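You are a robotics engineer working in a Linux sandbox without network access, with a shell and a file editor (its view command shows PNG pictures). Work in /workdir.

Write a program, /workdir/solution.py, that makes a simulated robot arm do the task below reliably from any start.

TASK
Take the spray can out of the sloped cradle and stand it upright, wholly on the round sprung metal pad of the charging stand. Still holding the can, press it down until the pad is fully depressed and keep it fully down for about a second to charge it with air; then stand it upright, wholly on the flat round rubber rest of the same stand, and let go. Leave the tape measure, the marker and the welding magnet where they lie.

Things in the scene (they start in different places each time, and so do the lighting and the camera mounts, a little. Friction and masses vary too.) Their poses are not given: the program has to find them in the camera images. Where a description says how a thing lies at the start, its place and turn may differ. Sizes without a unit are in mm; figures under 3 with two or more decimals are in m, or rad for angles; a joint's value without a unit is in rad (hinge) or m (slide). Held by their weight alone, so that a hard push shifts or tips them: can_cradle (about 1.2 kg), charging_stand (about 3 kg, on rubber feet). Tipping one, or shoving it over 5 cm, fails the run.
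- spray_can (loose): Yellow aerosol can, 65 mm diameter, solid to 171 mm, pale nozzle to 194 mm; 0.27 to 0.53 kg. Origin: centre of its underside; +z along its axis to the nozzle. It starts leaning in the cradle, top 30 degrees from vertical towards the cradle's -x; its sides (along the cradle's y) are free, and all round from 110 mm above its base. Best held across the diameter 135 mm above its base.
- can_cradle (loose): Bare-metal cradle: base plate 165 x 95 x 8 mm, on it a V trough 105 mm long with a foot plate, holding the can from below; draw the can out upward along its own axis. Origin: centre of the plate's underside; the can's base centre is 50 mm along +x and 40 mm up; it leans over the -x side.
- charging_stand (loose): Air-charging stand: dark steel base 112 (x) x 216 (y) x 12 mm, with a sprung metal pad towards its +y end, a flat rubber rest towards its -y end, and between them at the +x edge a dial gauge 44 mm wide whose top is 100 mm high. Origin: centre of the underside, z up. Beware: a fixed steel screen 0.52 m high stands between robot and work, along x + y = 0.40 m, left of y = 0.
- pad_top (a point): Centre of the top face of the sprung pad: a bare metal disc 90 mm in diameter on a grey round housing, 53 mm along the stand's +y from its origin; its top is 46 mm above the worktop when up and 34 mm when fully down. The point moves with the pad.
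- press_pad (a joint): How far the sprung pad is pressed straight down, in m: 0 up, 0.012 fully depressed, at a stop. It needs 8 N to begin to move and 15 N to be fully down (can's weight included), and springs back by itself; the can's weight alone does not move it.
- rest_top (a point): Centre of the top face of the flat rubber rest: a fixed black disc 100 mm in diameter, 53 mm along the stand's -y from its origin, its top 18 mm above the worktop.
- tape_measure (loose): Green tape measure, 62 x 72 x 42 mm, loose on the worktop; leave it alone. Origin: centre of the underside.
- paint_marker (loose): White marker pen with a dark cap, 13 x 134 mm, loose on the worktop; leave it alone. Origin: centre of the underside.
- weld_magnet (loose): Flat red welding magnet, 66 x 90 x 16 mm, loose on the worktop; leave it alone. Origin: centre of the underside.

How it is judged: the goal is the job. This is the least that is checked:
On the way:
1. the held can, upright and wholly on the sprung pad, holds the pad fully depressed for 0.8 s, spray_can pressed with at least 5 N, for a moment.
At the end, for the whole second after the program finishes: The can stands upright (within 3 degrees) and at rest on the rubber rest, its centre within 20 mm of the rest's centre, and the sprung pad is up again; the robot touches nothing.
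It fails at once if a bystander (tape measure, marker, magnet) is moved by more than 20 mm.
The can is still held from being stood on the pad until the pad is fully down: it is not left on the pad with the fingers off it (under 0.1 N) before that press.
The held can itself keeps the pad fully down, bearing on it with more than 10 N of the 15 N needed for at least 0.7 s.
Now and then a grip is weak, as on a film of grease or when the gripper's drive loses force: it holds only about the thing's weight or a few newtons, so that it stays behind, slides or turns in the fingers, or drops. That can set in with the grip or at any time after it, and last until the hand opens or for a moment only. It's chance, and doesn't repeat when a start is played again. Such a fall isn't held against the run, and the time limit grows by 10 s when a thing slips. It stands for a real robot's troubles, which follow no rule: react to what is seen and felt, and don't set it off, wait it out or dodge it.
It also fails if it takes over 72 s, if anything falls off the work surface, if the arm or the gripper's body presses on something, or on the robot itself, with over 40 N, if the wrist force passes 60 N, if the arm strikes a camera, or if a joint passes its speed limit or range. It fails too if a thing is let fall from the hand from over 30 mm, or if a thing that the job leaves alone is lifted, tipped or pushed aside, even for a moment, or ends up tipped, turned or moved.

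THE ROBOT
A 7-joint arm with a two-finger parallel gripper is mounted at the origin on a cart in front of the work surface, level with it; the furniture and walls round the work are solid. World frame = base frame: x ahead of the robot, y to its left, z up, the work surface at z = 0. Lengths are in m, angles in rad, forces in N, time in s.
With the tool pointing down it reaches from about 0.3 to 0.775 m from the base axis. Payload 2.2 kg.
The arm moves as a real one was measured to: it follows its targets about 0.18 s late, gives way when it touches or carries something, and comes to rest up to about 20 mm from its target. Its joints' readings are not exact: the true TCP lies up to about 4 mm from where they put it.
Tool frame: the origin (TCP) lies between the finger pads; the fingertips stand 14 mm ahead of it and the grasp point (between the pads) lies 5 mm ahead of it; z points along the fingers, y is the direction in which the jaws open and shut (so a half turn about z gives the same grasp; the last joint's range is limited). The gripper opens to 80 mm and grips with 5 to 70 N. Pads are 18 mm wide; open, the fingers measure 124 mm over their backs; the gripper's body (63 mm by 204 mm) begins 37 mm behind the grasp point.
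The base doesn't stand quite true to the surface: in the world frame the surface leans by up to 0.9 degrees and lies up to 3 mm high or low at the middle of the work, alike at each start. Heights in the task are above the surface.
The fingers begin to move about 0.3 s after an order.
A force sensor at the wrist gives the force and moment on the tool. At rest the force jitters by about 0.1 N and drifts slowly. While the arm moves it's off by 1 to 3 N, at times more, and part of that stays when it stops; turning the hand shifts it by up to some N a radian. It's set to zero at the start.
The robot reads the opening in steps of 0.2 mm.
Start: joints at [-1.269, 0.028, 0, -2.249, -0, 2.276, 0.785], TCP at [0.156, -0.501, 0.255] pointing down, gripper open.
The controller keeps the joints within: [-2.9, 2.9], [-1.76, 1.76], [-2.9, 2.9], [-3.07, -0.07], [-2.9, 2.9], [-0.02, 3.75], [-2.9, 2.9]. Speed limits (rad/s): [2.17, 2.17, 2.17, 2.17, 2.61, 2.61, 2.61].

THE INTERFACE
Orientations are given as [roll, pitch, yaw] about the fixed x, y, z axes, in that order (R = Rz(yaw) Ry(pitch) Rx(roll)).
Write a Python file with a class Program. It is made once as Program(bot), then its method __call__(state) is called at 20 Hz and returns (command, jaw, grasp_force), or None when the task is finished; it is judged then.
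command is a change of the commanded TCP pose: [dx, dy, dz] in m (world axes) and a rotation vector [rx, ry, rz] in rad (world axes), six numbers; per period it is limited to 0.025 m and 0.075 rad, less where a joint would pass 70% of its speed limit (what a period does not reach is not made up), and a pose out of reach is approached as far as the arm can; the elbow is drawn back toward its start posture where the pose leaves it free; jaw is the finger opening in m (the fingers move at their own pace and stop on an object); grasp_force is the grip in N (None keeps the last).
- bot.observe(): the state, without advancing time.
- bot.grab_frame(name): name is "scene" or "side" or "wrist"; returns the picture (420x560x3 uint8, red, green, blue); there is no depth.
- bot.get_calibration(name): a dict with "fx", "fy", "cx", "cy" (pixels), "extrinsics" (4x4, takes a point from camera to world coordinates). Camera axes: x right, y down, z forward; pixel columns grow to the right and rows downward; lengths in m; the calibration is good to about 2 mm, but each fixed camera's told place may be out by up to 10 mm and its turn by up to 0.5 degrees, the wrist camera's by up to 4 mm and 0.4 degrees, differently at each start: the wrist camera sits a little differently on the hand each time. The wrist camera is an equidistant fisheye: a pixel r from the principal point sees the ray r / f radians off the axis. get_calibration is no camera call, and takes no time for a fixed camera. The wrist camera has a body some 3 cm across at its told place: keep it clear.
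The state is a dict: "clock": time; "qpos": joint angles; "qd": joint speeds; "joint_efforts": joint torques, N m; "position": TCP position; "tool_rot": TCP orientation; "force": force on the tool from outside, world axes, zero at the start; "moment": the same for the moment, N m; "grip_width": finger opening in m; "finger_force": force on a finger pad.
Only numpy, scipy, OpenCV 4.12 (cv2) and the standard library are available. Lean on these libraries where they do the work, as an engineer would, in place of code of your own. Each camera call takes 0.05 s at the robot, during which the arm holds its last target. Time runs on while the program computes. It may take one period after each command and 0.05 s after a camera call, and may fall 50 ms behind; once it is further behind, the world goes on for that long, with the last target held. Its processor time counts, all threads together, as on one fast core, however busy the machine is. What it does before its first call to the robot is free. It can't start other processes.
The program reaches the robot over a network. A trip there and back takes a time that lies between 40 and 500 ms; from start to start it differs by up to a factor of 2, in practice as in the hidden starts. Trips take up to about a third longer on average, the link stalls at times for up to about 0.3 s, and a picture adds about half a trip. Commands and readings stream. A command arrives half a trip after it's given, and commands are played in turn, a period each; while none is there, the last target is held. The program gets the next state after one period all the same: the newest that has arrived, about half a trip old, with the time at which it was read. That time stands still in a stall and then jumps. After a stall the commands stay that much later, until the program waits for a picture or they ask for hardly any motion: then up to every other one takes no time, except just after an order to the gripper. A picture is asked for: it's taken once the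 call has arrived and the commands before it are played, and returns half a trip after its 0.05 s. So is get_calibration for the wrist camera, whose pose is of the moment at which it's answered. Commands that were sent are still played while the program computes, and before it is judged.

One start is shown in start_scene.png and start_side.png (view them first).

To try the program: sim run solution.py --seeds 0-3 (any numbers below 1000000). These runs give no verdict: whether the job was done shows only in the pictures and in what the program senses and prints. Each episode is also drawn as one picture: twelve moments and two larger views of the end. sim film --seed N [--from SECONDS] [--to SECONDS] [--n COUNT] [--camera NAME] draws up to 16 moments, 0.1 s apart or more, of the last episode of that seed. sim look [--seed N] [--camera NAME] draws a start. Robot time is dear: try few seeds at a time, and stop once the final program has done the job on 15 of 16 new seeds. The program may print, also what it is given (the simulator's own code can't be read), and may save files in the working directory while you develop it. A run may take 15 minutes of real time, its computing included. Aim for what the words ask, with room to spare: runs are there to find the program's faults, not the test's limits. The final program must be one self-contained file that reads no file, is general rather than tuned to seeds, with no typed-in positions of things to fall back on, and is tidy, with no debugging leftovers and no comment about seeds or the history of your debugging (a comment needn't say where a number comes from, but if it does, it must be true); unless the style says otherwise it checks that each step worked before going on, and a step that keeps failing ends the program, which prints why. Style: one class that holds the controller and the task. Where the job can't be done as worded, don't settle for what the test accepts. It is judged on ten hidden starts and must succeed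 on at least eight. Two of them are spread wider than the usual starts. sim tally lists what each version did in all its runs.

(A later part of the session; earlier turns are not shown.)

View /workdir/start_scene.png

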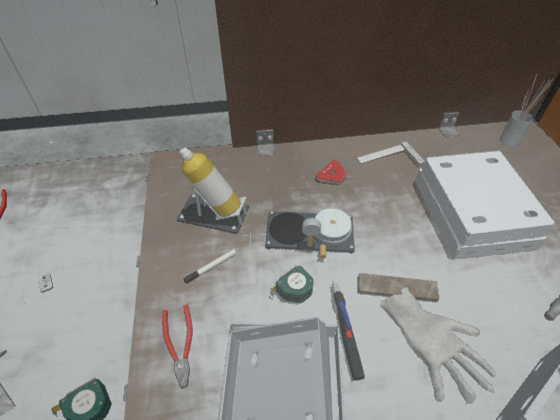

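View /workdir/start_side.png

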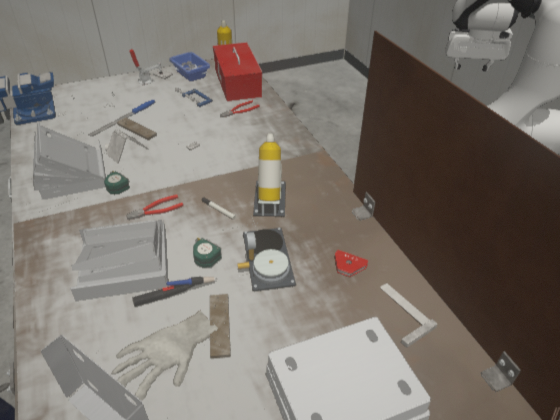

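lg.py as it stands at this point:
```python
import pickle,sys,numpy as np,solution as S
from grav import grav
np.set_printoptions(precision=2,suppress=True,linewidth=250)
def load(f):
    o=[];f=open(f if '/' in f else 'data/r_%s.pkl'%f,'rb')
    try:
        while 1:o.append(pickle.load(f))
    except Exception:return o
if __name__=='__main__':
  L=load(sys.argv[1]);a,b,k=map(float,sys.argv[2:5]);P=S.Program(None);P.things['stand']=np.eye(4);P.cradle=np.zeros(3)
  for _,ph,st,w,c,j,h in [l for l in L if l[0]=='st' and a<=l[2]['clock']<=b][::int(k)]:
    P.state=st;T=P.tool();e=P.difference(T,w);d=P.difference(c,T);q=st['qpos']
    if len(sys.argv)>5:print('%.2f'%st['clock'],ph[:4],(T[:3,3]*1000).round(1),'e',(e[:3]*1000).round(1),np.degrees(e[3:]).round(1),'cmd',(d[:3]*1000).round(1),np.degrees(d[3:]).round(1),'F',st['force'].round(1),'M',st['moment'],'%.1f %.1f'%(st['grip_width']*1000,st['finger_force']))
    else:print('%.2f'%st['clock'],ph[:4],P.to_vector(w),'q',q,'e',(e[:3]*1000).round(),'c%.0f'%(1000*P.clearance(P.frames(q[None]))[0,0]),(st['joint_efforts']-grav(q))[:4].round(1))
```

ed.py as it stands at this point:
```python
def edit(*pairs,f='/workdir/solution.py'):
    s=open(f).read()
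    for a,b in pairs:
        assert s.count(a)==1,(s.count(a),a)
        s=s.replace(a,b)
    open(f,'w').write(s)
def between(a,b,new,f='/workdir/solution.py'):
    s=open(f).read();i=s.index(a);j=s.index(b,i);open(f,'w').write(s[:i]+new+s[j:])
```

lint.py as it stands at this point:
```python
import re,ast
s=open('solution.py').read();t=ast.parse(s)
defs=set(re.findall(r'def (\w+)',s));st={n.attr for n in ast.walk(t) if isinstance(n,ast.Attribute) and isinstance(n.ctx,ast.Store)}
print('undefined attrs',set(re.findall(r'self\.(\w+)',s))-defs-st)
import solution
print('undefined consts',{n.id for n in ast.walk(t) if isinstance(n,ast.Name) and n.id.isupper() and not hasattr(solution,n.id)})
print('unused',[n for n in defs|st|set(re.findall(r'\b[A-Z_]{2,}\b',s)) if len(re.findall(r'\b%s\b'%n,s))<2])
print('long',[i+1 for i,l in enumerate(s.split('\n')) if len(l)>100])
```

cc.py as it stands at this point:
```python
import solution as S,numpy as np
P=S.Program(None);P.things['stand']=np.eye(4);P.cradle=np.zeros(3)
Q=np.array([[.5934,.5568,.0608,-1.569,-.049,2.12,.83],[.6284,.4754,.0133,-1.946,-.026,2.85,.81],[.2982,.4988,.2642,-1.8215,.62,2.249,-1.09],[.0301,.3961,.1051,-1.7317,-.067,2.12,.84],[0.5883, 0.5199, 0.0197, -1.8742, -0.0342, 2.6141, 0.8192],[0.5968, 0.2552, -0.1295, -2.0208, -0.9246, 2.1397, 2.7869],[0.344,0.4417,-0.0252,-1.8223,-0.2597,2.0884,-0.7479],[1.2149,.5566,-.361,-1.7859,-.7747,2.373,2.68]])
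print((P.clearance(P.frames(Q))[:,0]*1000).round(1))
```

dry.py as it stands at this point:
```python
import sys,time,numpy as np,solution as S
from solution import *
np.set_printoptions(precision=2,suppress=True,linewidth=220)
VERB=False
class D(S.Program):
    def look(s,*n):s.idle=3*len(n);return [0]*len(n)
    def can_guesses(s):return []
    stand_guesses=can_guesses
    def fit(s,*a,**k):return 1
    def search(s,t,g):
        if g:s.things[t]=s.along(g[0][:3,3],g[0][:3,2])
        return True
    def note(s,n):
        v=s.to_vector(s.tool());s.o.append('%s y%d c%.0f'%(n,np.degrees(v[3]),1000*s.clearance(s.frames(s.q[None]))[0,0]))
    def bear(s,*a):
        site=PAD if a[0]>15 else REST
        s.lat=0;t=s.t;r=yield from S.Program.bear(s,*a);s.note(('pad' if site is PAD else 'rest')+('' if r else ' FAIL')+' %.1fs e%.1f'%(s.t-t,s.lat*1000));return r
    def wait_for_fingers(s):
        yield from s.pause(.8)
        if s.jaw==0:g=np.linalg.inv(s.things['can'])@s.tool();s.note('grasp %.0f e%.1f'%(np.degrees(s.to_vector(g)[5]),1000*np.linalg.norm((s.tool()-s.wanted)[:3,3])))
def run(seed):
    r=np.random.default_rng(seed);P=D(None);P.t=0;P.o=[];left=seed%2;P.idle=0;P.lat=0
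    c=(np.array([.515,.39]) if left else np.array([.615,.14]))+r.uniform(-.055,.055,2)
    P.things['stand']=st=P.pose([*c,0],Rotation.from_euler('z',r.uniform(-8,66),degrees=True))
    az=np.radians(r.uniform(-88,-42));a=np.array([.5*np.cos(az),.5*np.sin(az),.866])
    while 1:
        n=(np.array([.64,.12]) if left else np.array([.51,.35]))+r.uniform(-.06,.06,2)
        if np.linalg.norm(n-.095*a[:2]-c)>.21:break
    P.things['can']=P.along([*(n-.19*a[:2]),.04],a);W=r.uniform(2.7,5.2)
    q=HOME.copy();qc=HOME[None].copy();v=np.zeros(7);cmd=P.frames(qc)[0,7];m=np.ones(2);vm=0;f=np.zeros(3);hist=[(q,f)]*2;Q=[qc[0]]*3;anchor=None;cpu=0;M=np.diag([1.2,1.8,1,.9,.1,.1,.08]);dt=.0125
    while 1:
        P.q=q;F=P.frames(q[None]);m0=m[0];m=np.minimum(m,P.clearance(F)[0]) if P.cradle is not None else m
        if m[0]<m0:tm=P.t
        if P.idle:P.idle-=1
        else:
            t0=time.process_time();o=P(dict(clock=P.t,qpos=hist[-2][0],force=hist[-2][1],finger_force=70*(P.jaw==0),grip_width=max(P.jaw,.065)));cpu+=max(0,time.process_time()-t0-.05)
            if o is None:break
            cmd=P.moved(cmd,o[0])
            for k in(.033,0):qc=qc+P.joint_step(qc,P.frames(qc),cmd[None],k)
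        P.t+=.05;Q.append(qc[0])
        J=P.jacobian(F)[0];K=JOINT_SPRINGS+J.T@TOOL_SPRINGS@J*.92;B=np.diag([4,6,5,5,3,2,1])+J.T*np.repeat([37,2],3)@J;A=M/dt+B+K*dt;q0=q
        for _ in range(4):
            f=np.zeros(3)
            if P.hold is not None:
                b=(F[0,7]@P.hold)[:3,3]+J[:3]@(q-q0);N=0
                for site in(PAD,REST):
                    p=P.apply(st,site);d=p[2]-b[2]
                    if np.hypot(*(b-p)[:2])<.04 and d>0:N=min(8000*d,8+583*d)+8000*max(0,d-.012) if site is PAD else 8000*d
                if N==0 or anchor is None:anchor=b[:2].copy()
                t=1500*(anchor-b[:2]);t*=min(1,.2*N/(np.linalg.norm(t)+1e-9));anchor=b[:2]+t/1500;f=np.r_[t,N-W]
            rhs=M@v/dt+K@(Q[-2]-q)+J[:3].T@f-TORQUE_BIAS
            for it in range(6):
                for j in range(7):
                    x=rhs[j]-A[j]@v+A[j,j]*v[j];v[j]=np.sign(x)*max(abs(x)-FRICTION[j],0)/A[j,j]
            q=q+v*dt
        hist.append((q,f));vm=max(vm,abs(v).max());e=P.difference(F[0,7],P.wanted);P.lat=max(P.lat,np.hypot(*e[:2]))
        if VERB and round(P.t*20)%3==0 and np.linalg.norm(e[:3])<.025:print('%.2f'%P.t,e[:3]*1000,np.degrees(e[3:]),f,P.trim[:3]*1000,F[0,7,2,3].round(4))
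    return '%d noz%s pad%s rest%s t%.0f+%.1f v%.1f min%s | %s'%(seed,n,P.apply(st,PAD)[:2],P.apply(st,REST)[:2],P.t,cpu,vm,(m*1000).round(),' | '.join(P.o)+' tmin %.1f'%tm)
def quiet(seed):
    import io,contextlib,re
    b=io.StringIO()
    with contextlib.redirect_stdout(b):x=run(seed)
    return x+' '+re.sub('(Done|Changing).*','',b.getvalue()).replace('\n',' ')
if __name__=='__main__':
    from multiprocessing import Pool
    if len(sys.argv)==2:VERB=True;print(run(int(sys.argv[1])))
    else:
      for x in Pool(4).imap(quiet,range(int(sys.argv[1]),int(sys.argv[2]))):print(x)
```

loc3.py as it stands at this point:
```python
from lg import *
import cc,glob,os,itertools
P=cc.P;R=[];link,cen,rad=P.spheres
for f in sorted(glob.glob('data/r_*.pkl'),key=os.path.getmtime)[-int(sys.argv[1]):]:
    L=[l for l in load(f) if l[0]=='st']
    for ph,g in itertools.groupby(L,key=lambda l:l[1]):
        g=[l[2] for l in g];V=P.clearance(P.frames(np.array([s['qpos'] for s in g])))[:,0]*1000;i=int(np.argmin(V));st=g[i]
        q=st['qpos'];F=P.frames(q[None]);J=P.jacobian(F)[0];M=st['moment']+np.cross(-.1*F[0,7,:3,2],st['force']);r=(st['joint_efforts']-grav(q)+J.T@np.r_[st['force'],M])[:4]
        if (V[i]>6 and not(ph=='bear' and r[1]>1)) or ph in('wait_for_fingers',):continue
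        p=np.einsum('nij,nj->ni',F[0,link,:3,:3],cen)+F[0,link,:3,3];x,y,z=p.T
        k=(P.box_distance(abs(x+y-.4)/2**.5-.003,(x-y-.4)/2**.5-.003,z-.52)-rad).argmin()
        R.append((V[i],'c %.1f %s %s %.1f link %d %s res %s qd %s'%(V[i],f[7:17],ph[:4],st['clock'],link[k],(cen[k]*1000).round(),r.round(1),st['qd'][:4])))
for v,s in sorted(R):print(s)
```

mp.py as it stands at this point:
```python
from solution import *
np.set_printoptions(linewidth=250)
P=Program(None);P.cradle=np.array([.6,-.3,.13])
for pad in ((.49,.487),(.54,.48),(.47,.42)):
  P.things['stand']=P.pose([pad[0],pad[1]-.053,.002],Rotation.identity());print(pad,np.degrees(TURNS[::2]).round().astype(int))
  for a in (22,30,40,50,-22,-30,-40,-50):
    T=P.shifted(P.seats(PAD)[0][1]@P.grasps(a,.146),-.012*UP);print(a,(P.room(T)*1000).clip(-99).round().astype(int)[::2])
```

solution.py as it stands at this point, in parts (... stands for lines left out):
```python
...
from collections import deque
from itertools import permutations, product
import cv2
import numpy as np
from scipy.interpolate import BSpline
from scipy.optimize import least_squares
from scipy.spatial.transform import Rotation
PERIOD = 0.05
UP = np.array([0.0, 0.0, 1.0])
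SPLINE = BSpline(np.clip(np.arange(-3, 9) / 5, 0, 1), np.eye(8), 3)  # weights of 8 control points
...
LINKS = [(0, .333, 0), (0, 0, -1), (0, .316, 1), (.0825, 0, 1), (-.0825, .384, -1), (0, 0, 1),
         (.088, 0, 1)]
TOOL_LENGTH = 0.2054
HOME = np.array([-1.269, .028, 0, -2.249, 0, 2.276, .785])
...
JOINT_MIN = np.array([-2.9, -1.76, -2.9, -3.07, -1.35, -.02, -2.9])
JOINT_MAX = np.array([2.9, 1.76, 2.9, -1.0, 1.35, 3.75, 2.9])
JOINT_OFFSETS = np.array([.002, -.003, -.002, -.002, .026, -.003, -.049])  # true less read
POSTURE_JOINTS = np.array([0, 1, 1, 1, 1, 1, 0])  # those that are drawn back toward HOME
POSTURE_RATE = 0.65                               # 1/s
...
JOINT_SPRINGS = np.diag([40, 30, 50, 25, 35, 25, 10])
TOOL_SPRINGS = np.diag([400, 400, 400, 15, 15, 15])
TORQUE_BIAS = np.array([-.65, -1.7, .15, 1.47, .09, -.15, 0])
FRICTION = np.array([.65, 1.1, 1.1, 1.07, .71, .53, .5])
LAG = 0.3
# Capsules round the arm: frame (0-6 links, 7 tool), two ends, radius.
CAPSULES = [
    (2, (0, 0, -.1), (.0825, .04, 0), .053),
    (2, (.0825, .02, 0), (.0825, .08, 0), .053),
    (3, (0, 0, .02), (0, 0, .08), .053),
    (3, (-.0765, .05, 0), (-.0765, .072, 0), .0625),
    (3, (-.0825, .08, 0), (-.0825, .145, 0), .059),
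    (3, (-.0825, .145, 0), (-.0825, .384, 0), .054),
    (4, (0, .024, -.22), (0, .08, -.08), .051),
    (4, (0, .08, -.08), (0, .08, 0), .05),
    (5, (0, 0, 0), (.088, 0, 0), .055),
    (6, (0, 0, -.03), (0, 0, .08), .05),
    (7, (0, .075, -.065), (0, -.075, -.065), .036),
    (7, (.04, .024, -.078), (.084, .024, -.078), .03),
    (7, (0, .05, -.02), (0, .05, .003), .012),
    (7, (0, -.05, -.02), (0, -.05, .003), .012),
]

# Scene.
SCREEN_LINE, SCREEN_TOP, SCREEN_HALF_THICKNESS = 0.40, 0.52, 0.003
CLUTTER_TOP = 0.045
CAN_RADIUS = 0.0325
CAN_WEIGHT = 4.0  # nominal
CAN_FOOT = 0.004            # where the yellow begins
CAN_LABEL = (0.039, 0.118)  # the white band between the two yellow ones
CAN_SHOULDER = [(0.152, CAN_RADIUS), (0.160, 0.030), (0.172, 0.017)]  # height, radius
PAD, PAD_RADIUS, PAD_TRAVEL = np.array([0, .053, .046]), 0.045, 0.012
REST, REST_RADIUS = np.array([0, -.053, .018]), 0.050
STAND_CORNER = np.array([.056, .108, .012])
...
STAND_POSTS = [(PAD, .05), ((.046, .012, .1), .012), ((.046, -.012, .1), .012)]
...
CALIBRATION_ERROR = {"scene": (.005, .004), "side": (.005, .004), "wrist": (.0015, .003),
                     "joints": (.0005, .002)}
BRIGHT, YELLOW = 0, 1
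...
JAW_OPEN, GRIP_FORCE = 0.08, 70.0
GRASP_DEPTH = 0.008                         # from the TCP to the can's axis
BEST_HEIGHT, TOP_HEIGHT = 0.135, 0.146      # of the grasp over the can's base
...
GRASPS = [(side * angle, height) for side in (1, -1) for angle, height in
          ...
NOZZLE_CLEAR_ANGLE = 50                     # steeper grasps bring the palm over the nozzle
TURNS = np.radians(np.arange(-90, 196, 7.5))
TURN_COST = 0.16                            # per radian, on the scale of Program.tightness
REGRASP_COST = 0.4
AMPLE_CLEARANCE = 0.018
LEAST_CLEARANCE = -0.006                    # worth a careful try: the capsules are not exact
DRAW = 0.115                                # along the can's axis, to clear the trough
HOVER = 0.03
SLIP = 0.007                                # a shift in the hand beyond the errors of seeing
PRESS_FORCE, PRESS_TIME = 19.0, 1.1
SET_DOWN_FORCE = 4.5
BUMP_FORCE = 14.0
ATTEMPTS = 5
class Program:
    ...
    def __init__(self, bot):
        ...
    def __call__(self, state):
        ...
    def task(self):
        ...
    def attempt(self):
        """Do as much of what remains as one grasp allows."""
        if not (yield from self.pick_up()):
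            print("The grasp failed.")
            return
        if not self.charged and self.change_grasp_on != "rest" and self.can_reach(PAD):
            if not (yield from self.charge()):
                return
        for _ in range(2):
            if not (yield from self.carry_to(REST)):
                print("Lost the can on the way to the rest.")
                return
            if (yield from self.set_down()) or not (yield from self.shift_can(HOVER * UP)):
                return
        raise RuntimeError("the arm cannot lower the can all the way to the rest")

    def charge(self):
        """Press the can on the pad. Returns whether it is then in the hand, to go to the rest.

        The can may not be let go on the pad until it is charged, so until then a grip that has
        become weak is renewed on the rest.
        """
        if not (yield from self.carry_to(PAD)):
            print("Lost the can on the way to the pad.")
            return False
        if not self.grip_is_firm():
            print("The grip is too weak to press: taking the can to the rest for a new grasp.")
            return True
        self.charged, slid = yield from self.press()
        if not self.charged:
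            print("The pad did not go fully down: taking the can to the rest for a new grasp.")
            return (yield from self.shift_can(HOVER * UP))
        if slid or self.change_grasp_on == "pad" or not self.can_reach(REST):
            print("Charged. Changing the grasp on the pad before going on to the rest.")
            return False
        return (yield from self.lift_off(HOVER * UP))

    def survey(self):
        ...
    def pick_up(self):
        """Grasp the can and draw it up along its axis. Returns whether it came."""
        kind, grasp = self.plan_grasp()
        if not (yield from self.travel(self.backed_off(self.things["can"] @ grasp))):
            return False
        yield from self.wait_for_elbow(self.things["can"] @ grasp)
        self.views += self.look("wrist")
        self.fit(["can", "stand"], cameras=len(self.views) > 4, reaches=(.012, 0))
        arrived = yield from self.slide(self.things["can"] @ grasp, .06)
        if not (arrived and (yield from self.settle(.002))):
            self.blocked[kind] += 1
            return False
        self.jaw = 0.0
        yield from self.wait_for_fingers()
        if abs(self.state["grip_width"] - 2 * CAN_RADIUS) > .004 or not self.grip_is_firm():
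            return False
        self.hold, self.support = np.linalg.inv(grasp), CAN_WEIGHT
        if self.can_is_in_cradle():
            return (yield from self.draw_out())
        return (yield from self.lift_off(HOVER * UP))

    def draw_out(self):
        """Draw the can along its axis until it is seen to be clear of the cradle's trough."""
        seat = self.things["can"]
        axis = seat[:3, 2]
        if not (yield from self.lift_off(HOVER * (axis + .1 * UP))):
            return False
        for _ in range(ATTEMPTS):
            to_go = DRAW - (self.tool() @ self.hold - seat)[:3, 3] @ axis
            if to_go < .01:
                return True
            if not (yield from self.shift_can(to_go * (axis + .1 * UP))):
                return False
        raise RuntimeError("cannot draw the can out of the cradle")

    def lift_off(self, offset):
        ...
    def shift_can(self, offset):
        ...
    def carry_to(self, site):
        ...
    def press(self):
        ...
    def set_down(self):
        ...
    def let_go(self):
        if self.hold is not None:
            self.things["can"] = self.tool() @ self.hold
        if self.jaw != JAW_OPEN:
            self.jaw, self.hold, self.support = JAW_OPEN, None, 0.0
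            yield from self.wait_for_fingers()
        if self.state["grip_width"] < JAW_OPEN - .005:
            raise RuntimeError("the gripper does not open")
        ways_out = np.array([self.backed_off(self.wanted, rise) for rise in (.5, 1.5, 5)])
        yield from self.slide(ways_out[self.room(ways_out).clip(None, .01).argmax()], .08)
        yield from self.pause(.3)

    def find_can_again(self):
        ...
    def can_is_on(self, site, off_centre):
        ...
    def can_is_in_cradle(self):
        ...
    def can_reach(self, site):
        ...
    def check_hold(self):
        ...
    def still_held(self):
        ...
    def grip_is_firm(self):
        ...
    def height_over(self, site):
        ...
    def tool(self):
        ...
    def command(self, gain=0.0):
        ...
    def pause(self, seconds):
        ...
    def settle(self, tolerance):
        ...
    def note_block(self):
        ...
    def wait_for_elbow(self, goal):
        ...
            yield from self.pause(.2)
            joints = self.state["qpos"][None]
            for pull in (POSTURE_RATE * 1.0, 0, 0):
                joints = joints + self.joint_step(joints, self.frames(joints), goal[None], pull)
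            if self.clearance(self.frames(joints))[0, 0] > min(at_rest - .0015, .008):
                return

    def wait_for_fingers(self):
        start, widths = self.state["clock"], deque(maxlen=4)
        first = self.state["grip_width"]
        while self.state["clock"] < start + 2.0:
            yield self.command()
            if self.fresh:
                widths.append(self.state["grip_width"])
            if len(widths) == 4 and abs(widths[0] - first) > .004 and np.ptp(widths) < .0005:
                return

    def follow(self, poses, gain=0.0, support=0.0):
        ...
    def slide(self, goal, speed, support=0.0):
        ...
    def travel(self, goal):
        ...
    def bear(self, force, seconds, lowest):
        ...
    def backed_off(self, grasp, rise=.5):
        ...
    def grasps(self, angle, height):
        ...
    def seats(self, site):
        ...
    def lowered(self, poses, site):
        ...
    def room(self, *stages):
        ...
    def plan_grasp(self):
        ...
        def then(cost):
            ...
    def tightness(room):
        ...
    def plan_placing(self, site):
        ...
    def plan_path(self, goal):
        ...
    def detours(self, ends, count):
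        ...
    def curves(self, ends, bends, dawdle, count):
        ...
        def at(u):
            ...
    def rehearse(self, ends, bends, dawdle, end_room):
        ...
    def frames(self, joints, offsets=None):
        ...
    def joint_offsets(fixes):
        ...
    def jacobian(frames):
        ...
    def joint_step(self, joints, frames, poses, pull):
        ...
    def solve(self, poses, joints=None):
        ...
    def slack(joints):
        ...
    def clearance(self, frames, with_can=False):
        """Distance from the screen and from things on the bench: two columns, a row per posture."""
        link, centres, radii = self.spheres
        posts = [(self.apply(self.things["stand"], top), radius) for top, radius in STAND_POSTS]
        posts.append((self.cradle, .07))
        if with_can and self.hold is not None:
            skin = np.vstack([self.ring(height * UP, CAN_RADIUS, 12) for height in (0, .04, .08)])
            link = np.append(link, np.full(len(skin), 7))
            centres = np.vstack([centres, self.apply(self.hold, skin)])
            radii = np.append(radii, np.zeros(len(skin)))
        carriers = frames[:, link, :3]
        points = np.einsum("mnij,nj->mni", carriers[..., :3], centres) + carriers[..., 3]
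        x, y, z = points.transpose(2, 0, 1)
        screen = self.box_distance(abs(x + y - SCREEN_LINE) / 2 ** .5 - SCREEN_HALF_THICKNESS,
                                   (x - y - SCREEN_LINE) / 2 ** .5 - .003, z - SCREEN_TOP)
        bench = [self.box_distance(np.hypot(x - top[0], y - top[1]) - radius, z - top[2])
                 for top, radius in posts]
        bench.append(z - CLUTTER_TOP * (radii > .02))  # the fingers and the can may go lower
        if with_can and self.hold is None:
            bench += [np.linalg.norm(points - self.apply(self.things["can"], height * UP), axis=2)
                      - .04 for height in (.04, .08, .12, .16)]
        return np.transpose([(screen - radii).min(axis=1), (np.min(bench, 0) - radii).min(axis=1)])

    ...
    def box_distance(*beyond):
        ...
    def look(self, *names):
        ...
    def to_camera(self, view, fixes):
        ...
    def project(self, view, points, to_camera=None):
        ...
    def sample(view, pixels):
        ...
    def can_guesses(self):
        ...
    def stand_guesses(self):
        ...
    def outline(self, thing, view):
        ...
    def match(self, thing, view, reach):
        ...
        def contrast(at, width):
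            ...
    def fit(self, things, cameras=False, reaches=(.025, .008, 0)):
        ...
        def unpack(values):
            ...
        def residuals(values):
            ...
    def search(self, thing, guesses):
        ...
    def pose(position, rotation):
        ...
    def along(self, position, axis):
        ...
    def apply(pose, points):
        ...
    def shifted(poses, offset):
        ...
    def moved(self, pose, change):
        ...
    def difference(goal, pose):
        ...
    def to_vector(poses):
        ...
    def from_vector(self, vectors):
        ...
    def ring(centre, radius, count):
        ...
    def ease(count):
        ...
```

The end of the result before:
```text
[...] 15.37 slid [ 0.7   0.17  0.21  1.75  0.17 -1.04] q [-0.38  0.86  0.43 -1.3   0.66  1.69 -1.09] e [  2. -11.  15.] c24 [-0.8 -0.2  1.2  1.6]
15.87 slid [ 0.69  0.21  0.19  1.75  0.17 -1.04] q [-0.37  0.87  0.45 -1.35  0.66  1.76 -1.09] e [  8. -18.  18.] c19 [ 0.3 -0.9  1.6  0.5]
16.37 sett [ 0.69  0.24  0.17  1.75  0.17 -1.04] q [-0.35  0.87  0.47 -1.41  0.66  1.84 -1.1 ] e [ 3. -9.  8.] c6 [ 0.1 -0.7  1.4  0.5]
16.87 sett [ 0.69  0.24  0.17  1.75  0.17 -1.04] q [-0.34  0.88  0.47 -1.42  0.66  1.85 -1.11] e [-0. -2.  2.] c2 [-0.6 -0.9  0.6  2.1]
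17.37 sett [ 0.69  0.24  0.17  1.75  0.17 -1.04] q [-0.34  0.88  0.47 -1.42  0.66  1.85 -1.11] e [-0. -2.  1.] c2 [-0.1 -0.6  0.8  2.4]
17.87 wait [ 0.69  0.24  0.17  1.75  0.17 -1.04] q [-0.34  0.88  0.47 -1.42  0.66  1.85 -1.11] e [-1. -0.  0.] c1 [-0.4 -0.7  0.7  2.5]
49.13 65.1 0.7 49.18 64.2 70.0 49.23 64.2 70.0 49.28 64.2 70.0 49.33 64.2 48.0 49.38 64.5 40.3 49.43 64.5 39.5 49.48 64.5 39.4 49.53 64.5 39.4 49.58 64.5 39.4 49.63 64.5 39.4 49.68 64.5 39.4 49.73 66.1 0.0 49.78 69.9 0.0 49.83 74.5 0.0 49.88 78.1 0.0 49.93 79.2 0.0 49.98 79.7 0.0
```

```bash
cd /workdir; export OMP_NUM_THREADS=1 OPENBLAS_NUM_THREADS=1; cat > scr2.py <<'E'
from lg import *
import cv2
rows=[]
for f in ('3157579136','2044139163','1688637277'):
    V=[l for l in load(f) if l[0]=='views'];P=S.Program(None);v=V[2];P.fixes=v[4];r=[]
    for w in v[2][:2]:
        im=cv2.resize(w['im'][...,::-1],None,fx=2,fy=2,interpolation=cv2.INTER_CUBIC);im=(255*(im/255.)**.6).astype(np.uint8)
        for a,b in (((.4,0,.52),(-.2,.6,.52)),((.4,0,0),(.4,0,.52)),((.4,0,0),(-.1,.5,0))):
            for p in P.project(w,np.linspace(a,b,30)):cv2.circle(im,tuple(np.rint(p*2+.5).astype(int)),1,(0,255,0),-1)
        r.append(im[:600,300:1000] if w['name']=='scene' else im[:600,620:1120])
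    rows.append(np.hstack(r))
cv2.imwrite('o.png',np.vstack(rows))
E
python3 scr2.py; python3 - <<'E'
from lg import *
np.set_printoptions(precision=4)
for f,a,b in(('3157579136',30.3,31.9),('2531216449',28.7,31.5),('2044139163',39.8,41.1)):
  for l in [l for l in load(f) if l[0]=='st' and a<l[2]['clock']<b][::5]:print(round(l[2]['clock'],2),l[2]['qpos'][:5])
E
```

View /workdir/o.png

```text
30.31 [ 0.3937  0.558   0.3238 -1.7128  0.4791]
30.56 [ 0.3945  0.5582  0.3227 -1.7128  0.4817]
30.81 [ 0.3951  0.5597  0.3219 -1.7133  0.4843]
31.05 [ 0.3965  0.5612  0.3202 -1.7168  0.4859]
31.31 [ 0.3975  0.5612  0.3191 -1.7203  0.4865]
31.56 [ 0.3983  0.5612  0.318  -1.724   0.4888]
31.81 [ 0.399   0.5614  0.3166 -1.7249  0.4907]
28.73 [ 1.1994  0.5475 -0.3398 -1.7765 -0.7747]
28.9 [ 1.2019  0.5525 -0.343  -1.7765 -0.7747]
29.23 [ 1.2049  0.5557 -0.3472 -1.7786 -0.7747]
29.48 [ 1.206   0.5557 -0.349  -1.7806 -0.7747]
29.73 [ 1.2071  0.5557 -0.3508 -1.7824 -0.7747]
29.98 [ 1.2082  0.5559 -0.3525 -1.7829 -0.7747]
30.23 [ 1.2101  0.5562 -0.3549 -1.7838 -0.7747]
30.48 [ 1.2125  0.5563 -0.3578 -1.7849 -0.7747]
30.62 [ 1.2133  0.5564 -0.3589 -1.7853 -0.7747]
30.98 [ 1.2138  0.5566 -0.3596 -1.7854 -0.7747]
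31.23 [ 1.2147  0.5566 -0.3608 -1.7858 -0.7747]
31.48 [ 1.2159  0.5567 -0.3621 -1.7861 -0.7736]
39.83 [ 0.5614  0.5351  0.0601 -1.8334 -0.0263]
40.08 [ 0.563   0.5414  0.0591 -1.8334 -0.0251]
40.33 [ 0.565   0.5416  0.0556 -1.8346 -0.0251]
40.58 [ 0.5662  0.5416  0.0532 -1.836  -0.0251]
40.83 [ 0.5667  0.5416  0.0523 -1.8376 -0.0236]
41.08 [ 0.5673  0.5416  0.0512 -1.839  -0.0206]
```

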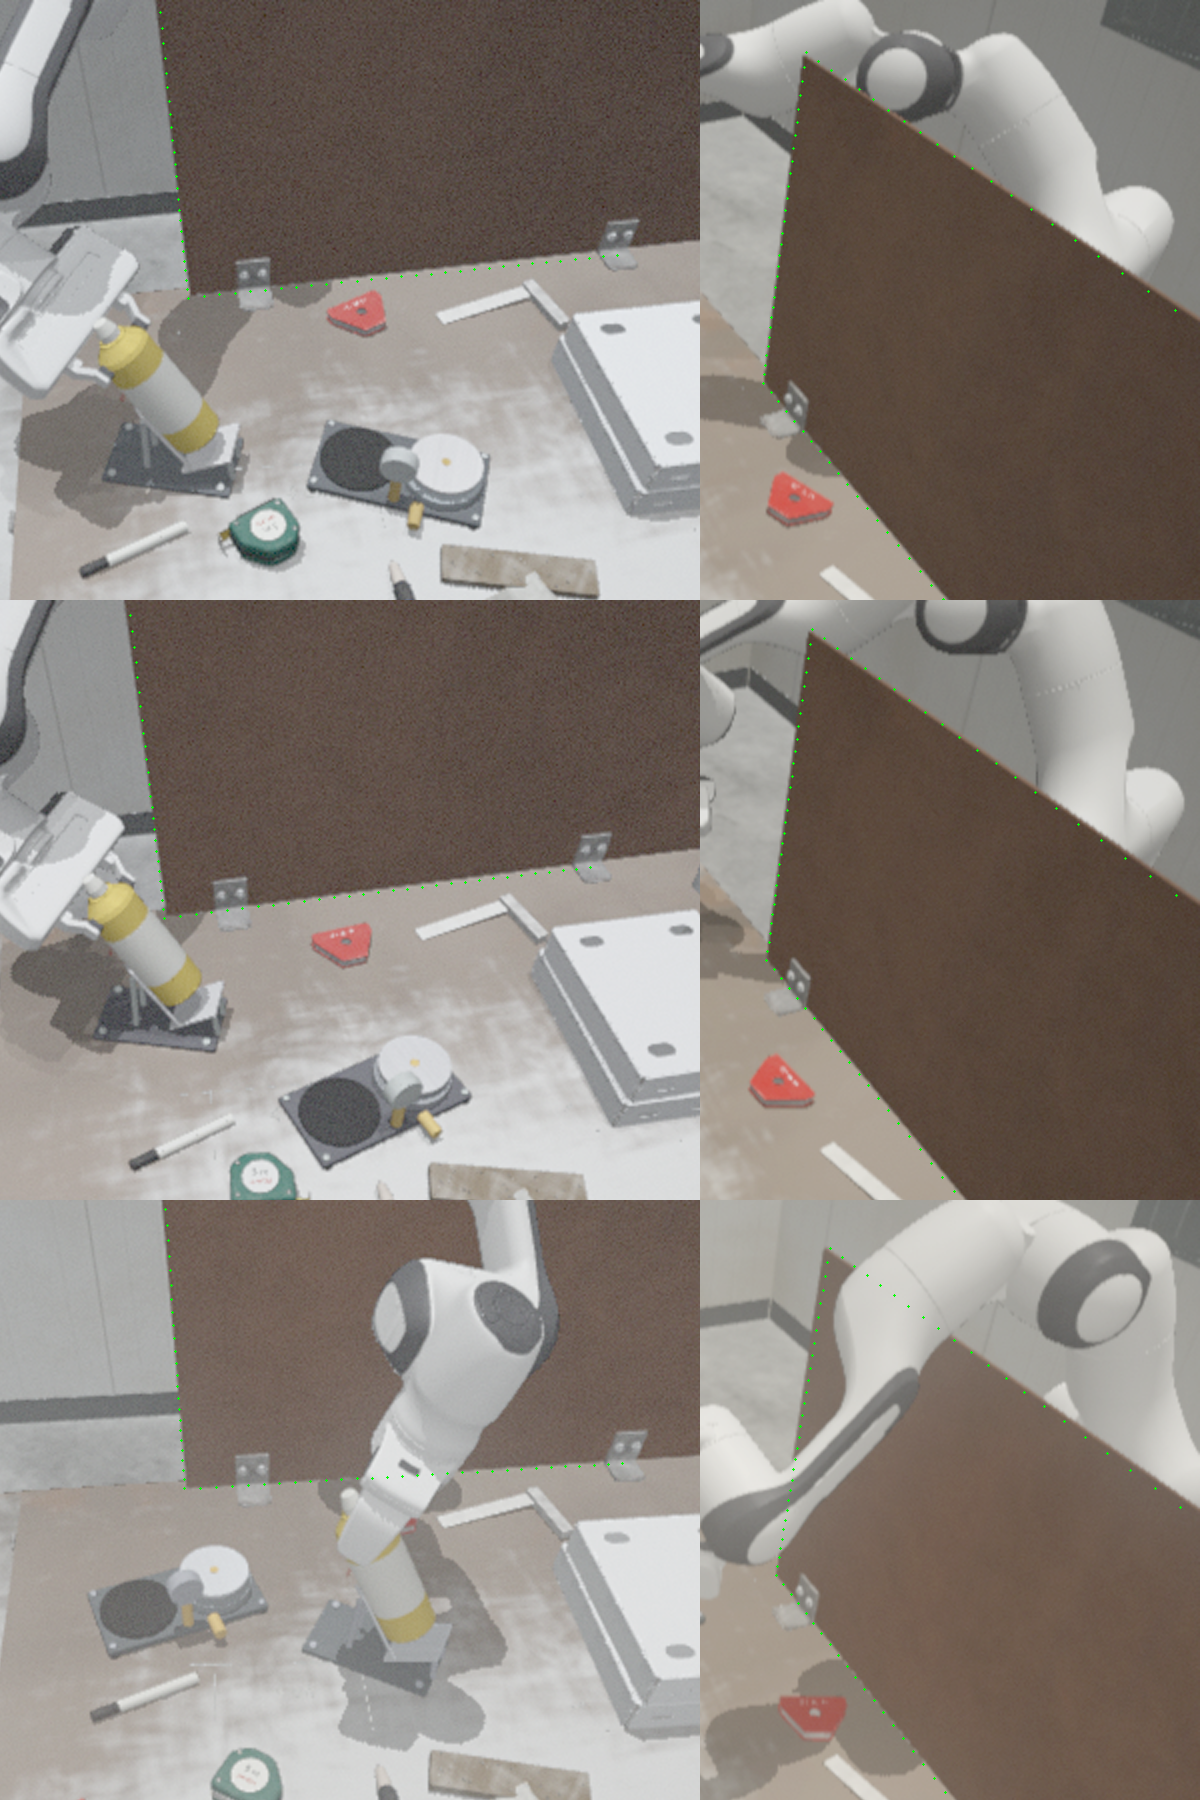

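```bash
cd /workdir; export OMP_NUM_THREADS=1 OPENBLAS_NUM_THREADS=1; python3 - <<'E'
from ed import *
edit(("    (3, (-.0765, .05, 0)","    (3, (-.05, .028, .04), (-.07, .05, .035), .0565),\n    (3, (-.0765, .05, 0)"),
("CLUTTER_TOP = ","SCREEN_RISE = np.poly1d([.012, -.0015])  # of its top with y, as the worktop leans\nCLUTTER_TOP = "),
("""(x - y - SCREEN_LINE) / 2 ** .5 - .003, z - SCREEN_TOP)""","""(x - y - SCREEN_LINE) / 2 ** .5 - .003,
                                   z - SCREEN_TOP - SCREEN_RISE(y))"""),
("""        self.jaw = 0.0
        yield from self.wait_for_fingers()
        if abs(self.state["grip_width"] - 2 * CAN_RADIUS) > .004 or not self.grip_is_firm():
            return False
""","""        if not (yield from self.grip()):
            return False
"""),
("    def draw_out(self):",'''    def grip(self):
        """Close the fingers, and once more if they feel weak. Returns whether they have the can."""
        yield from self.move_fingers(0.0)
        if not self.grip_is_firm():
            print("The grip is weak: gripping again.")
            yield from self.move_fingers(JAW_OPEN)
            yield from self.move_fingers(0.0)
        return abs(self.state["grip_width"] - 2 * CAN_RADIUS) < .004 and self.grip_is_firm()

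    def draw_out(self):'''),
("""            self.jaw, self.hold, self.support = JAW_OPEN, None, 0.0
            yield from self.wait_for_fingers()
""","""            self.hold, self.support = None, 0.0
            yield from self.move_fingers(JAW_OPEN)
"""),
("    def wait_for_fingers(self):\n","    def move_fingers(self, opening):\n        self.jaw = opening\n"),
)
between("        if not (yield from self.carry_to(PAD)):","        if slid or self",'''        for _ in range(2):
            if not (yield from self.carry_to(PAD)):
                print("Lost the can on the way to the pad.")
                return False
            if not self.grip_is_firm() and self.can_reach(REST):
                print("The grip is too weak to press.")
                break
            self.charged, slid = yield from self.press()
            if self.charged:
                break
            print("The pad did not go fully down.")
            if not (yield from self.shift_can(HOVER * UP)):
                return False
            promising = self.grip_is_firm() and self.plan_placing(PAD)[1] > .006
            if not promising and self.can_reach(REST):
                break
        if not self.charged:
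            print("Taking the can to the rest for a new grasp.")
            return True
''')
edit(("[1.2149,.5566,-.361,-1.7859,-.7747,2.373,2.68]","[1.2049,.5557,-.3472,-1.7786,-.7747,2.373,2.68],[.3965,.5612,.3202,-1.7168,.4859,2.29,-.93],[.565,.5416,.0556,-1.8346,-.0251,2.6,.8]"),f='cc.py')
edit(("    def wait_for_fingers(s):\n","    def move_fingers(s,o):\n        s.jaw=o\n"),f='dry.py')
E
sed -i 's/wait_for_fingers/move_fingers/g' wrap.py loc3.py; python3 lint.py; python3 loc3.py 99 | head -30 | cut -c1-100; sed -i 's/(22,30,40,50,-22,-30,-40,-50)/(6,14,22,30,40)/; s/(.47,.42))/(.47,.42),(.55,.4))/' mp.py; python3 mp.py
```

```text
undefined attrs set()
undefined consts set()
unused ['CC_STAT_AREA', '__init__', 'INTER_LINEAR', 'BORDER_REPLICATE', 'TCP', '__call__']
long []
[ 0.7 -0.6  2.1 -2.1 -1.  -3.8  0.2  0.4 -2.4 -1.9]
c -8.0 9572672269 slid 44.2 link 2 [82. 80.  0.] res [-3.9  1.1 -3.   2.7] qd [0.22 0.28 0.   0.41]
c -3.5 822644513. trav 24.6 link 3 [-82. 112.   0.] res [-2.3 -1.8 -0.7  1. ] qd [-0.    0.    0.01 
c -2.9 3157579136 slid 31.9 link 3 [-50.  28.  40.] res [-2.4  2.2 -3.   1.3] qd [ 0. -0. -0. -0.]
c -2.7 3157579136 bear 31.5 link 3 [-50.  28.  40.] res [-2.5  3.4 -3.4 -0.6] qd [ 0.   -0.   -0.   
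c -2.1 2044139163 wait 41.2 link 3 [-60.  39.  38.] res [ 2.   4.8  0.6 -0.9] qd [ 0.   -0.   -0.01 
c -2.1 2044139163 bear 40.9 link 3 [-60.  39.  38.] res [ 1.4  3.2  0.3 -0.1] qd [ 0.   -0.   -0.   
c -1.6 2044139163 slid 41.9 link 3 [-60.  39.  38.] res [ 1.4 -1.5  0.4  3.1] qd [0. 0. 0. 0.]
c -1.6 34362759.p bear 29.2 link 3 [-50.  28.  40.] res [ 0.1 -1.6 -0.2  1. ] qd [-0. -0.  0.  0.]
c -1.6 34362759.p slid 29.6 link 3 [-50.  28.  40.] res [ 0.  -2.1 -0.3  1.2] qd [ 0. -0. -0.  0.]
c -1.0 1065052588 wait 45.1 link 3 [-76.  72.   0.] res [-0.1 -0.3 -0.9  1.1] qd [ 0.01  0.   -0.01 
c -1.0 1065052588 bear 44.7 link 3 [-76.  72.   0.] res [-0.4 -0.2 -1.1  1. ] qd [ 0.  0. -0. -0.]
c -1.0 1065052588 slid 45.8 link 3 [-76.  72.   0.] res [-0.4 -2.7 -0.8  2.1] qd [-0. -0.  0. -0.]
c -0.4 860627831. trav 24.8 link 3 [-82. 129.   0.] res [-2.1 -2.3 -0.5  0.6] qd [-0.  0.  0. -0.]
c -0.4 2531216449 slid 31.6 link 3 [-76.  72.   0.] res [ 1.5  8.2  0.1 -3.2] qd [ 0.01 -0.   -0.01 
c -0.3 2531216449 bear 31.2 link 3 [-76.  72.   0.] res [ 1.7  7.7  0.2 -3.1] qd [ 0.  0. -0.  0.]
c -0.3 2044139163 sett 51.9 link 3 [-76.  72.   0.] res [ 3.1 -0.9  2.1  2.1] qd [ 0.03  0.04 -0.04 
c -0.1 2044139163 wait 52.0 link 3 [-76.  72.   0.] res [ 3.  -0.5  2.   1.7] qd [ 0.03 -0.   -0.03 
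c 0.1 9572623648 sett 12.0 link 3 [-82. 129.   0.] res [ 4.7  2.9  3.7 -5.4] qd [ 0.02 -0.   -0.02 -
c 0.1 2044139163 slid 52.8 link 3 [-76.  72.   0.] res [ 3.1 -0.8  2.   0.4] qd [-0.  0. -0. -0.]
c 0.2 2531216449 wait 39.0 link 3 [-76.  72.   0.] res [-2.3 -0.7 -1.4  0.7] qd [ 0. -0. -0.  0.]
c 0.2 2531216449 bear 38.8 link 3 [-76.  72.   0.] res [-2.3  0.1 -1.4  0.5] qd [ 0.  0. -0.  0.]
c 0.5 2531216449 slid 39.7 link 3 [-76.  72.   0.] res [-2.6 -1.6 -0.9 -0. ] qd [ 0.  0.  0. -0.]
c 0.6 1081383983 wait 45.5 link 3 [-76.  72.   0.] res [-0.  -1.6 -0.9  2.8] qd [ 0.01  0.   -0.01 -
c 0.7 1081383983 slid 46.1 link 3 [-76.  72.   0.] res [ 0.  -3.2  0.   3. ] qd [ 0. -0. -0.  0.]
c 0.7 1081383983 bear 45.1 link 3 [-76.  72.   0.] res [ 0.  -1.5 -0.9  2.8] qd [ 0.01  0.   -0.01  
c 0.8 2044139163 wait 69.0 link 3 [-76.  72.   0.] res [ 2.7 -1.3  2.   1.4] qd [-0. -0.  0.  0.]
c 0.8 2044139163 slid 69.7 link 3 [-76.  72.   0.] res [ 2.5 -1.3  2.6  1. ] qd [-0.  0. -0. -0.]
c 0.8 2044139163 bear 68.8 link 3 [-76.  72.   0.] res [2.7 0.1 1.9 0.7] qd [ 0.  0. -0. -0.]
c 0.8 1081383983 slid 30.0 link 3 [-76.  72.   0.] res [-0.8 -2.4 -2.3  1.8] qd [ 0.01  0.   -0.01 -
(0.49, 0.487) [-90 -75 -60 -45 -30 -15   0  15  30  45  60  75  90 105 120 135 150 165 180 195]
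6 [-99 -99  -8  -3   2   6   8   9  10  10   9   8   6   4   2  -3  -7 -12 -16 -20]
14 [-99 -99 -99  -5   5  10   9   8   8   8   8   9  10   6   1  -4 -16 -28 -39 -45]
22 [-99 -99 -99  -9   6   7   5   3   2   2   3   4   6   6  -2 -11 -27 -47 -56 -99]
30 [-99 -99 -99 -14   4   2   0  -4  -6  -6  -5  -2   2   2  -7 -19 -41 -56 -99 -99]
40 [-99 -99 -99 -99  -3  -4  -6 -31 -23 -15 -22 -32  -3  -4 -16 -34 -55 -99 -99 -99]
(0.54, 0.48) [-90 -75 -60 -45 -30 -15   0  15  30  45  60  75  90 105 120 135 150 165 180 195]
6 [-99 -99 -41 -37 -33 -29 -25 -22 -20 -20 -20 -22 -25 -29 -34 -39 -44 -48 -50 -52]
14 [-99 -99 -44 -36 -28 -19 -12  -7  -3  -2  -2  -5 -10 -18 -29 -42 -53 -56 -56 -99]
22 [-99 -99 -99 -37 -24 -14  -5   1   3   2  -1  -4  -8 -15 -27 -47 -55 -99 -99 -99]
30 [-99 -99 -99 -41 -22 -10  -3   1  -1  -2  -6  -8 -11 -18 -30 -53 -53 -99 -99 -99]
40 [-99 -99 -99 -99 -22  -8  -5 -15  -9 -14 -31 -29 -18 -26 -41 -55 -99 -99 -99 -99]
(0.47, 0.42) [-90 -75 -60 -45 -30 -15   0  15  30  45  60  75  90 105 120 135 150 165 180 195]
6 [-99 -99  18  17  15  14  12  11  10   9  10  11  12  14  16  17  18  18  18  18]
14 [-99 -99 -99  17  13   8   4   0  -2  -3  -2   1   4   9  13  17  16  16  16  13]
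22 [-99 -99 -99  14  10   3  -3  -9 -14 -15 -13  -8  -2   4  10  13  12   8  -4 -16]
30 [-99 -99 -99 -99   8   0  -8 -17 -25 -26 -24 -13  -6   0   7   8   5  -9 -31 -48]
40 [-99 -99 -99 -99 -99  -2 -99 -44 -34 -34 -47 -99  -8  -4   2  -1 -15 -37 -56 -99]
(0.55, 0.4) [-90 -75 -60 -45 -30 -15   0  15  30  45  60  75  90 105 120 135 150 165 180 195]
6 [-99 -99  -3   2   6  10  11  11  10  10  10  10  10   9   5   0  -5  -9 -13 -16]
14 [-99 -99 -10   0  10  10   9   8   7   7   7   7   7   7   6  -4 -15 -27 -37 -45]
22 [-99 -99 -99  -3  10   8   5   3   2   1   2   3   4   3   2 -10 -29 -49 -55 -56]
30 [-99 -99 -99  -7   7   5   1  -4  -6  -9  -8  -3   0  -2  -5 -20 -45 -56 -99 -99]
40 [-99 -99 -99 -99   3   1 -99 -22 -18 -25 -39  -7  -5  -9 -16 -38 -54 -99 -99 -99]
```

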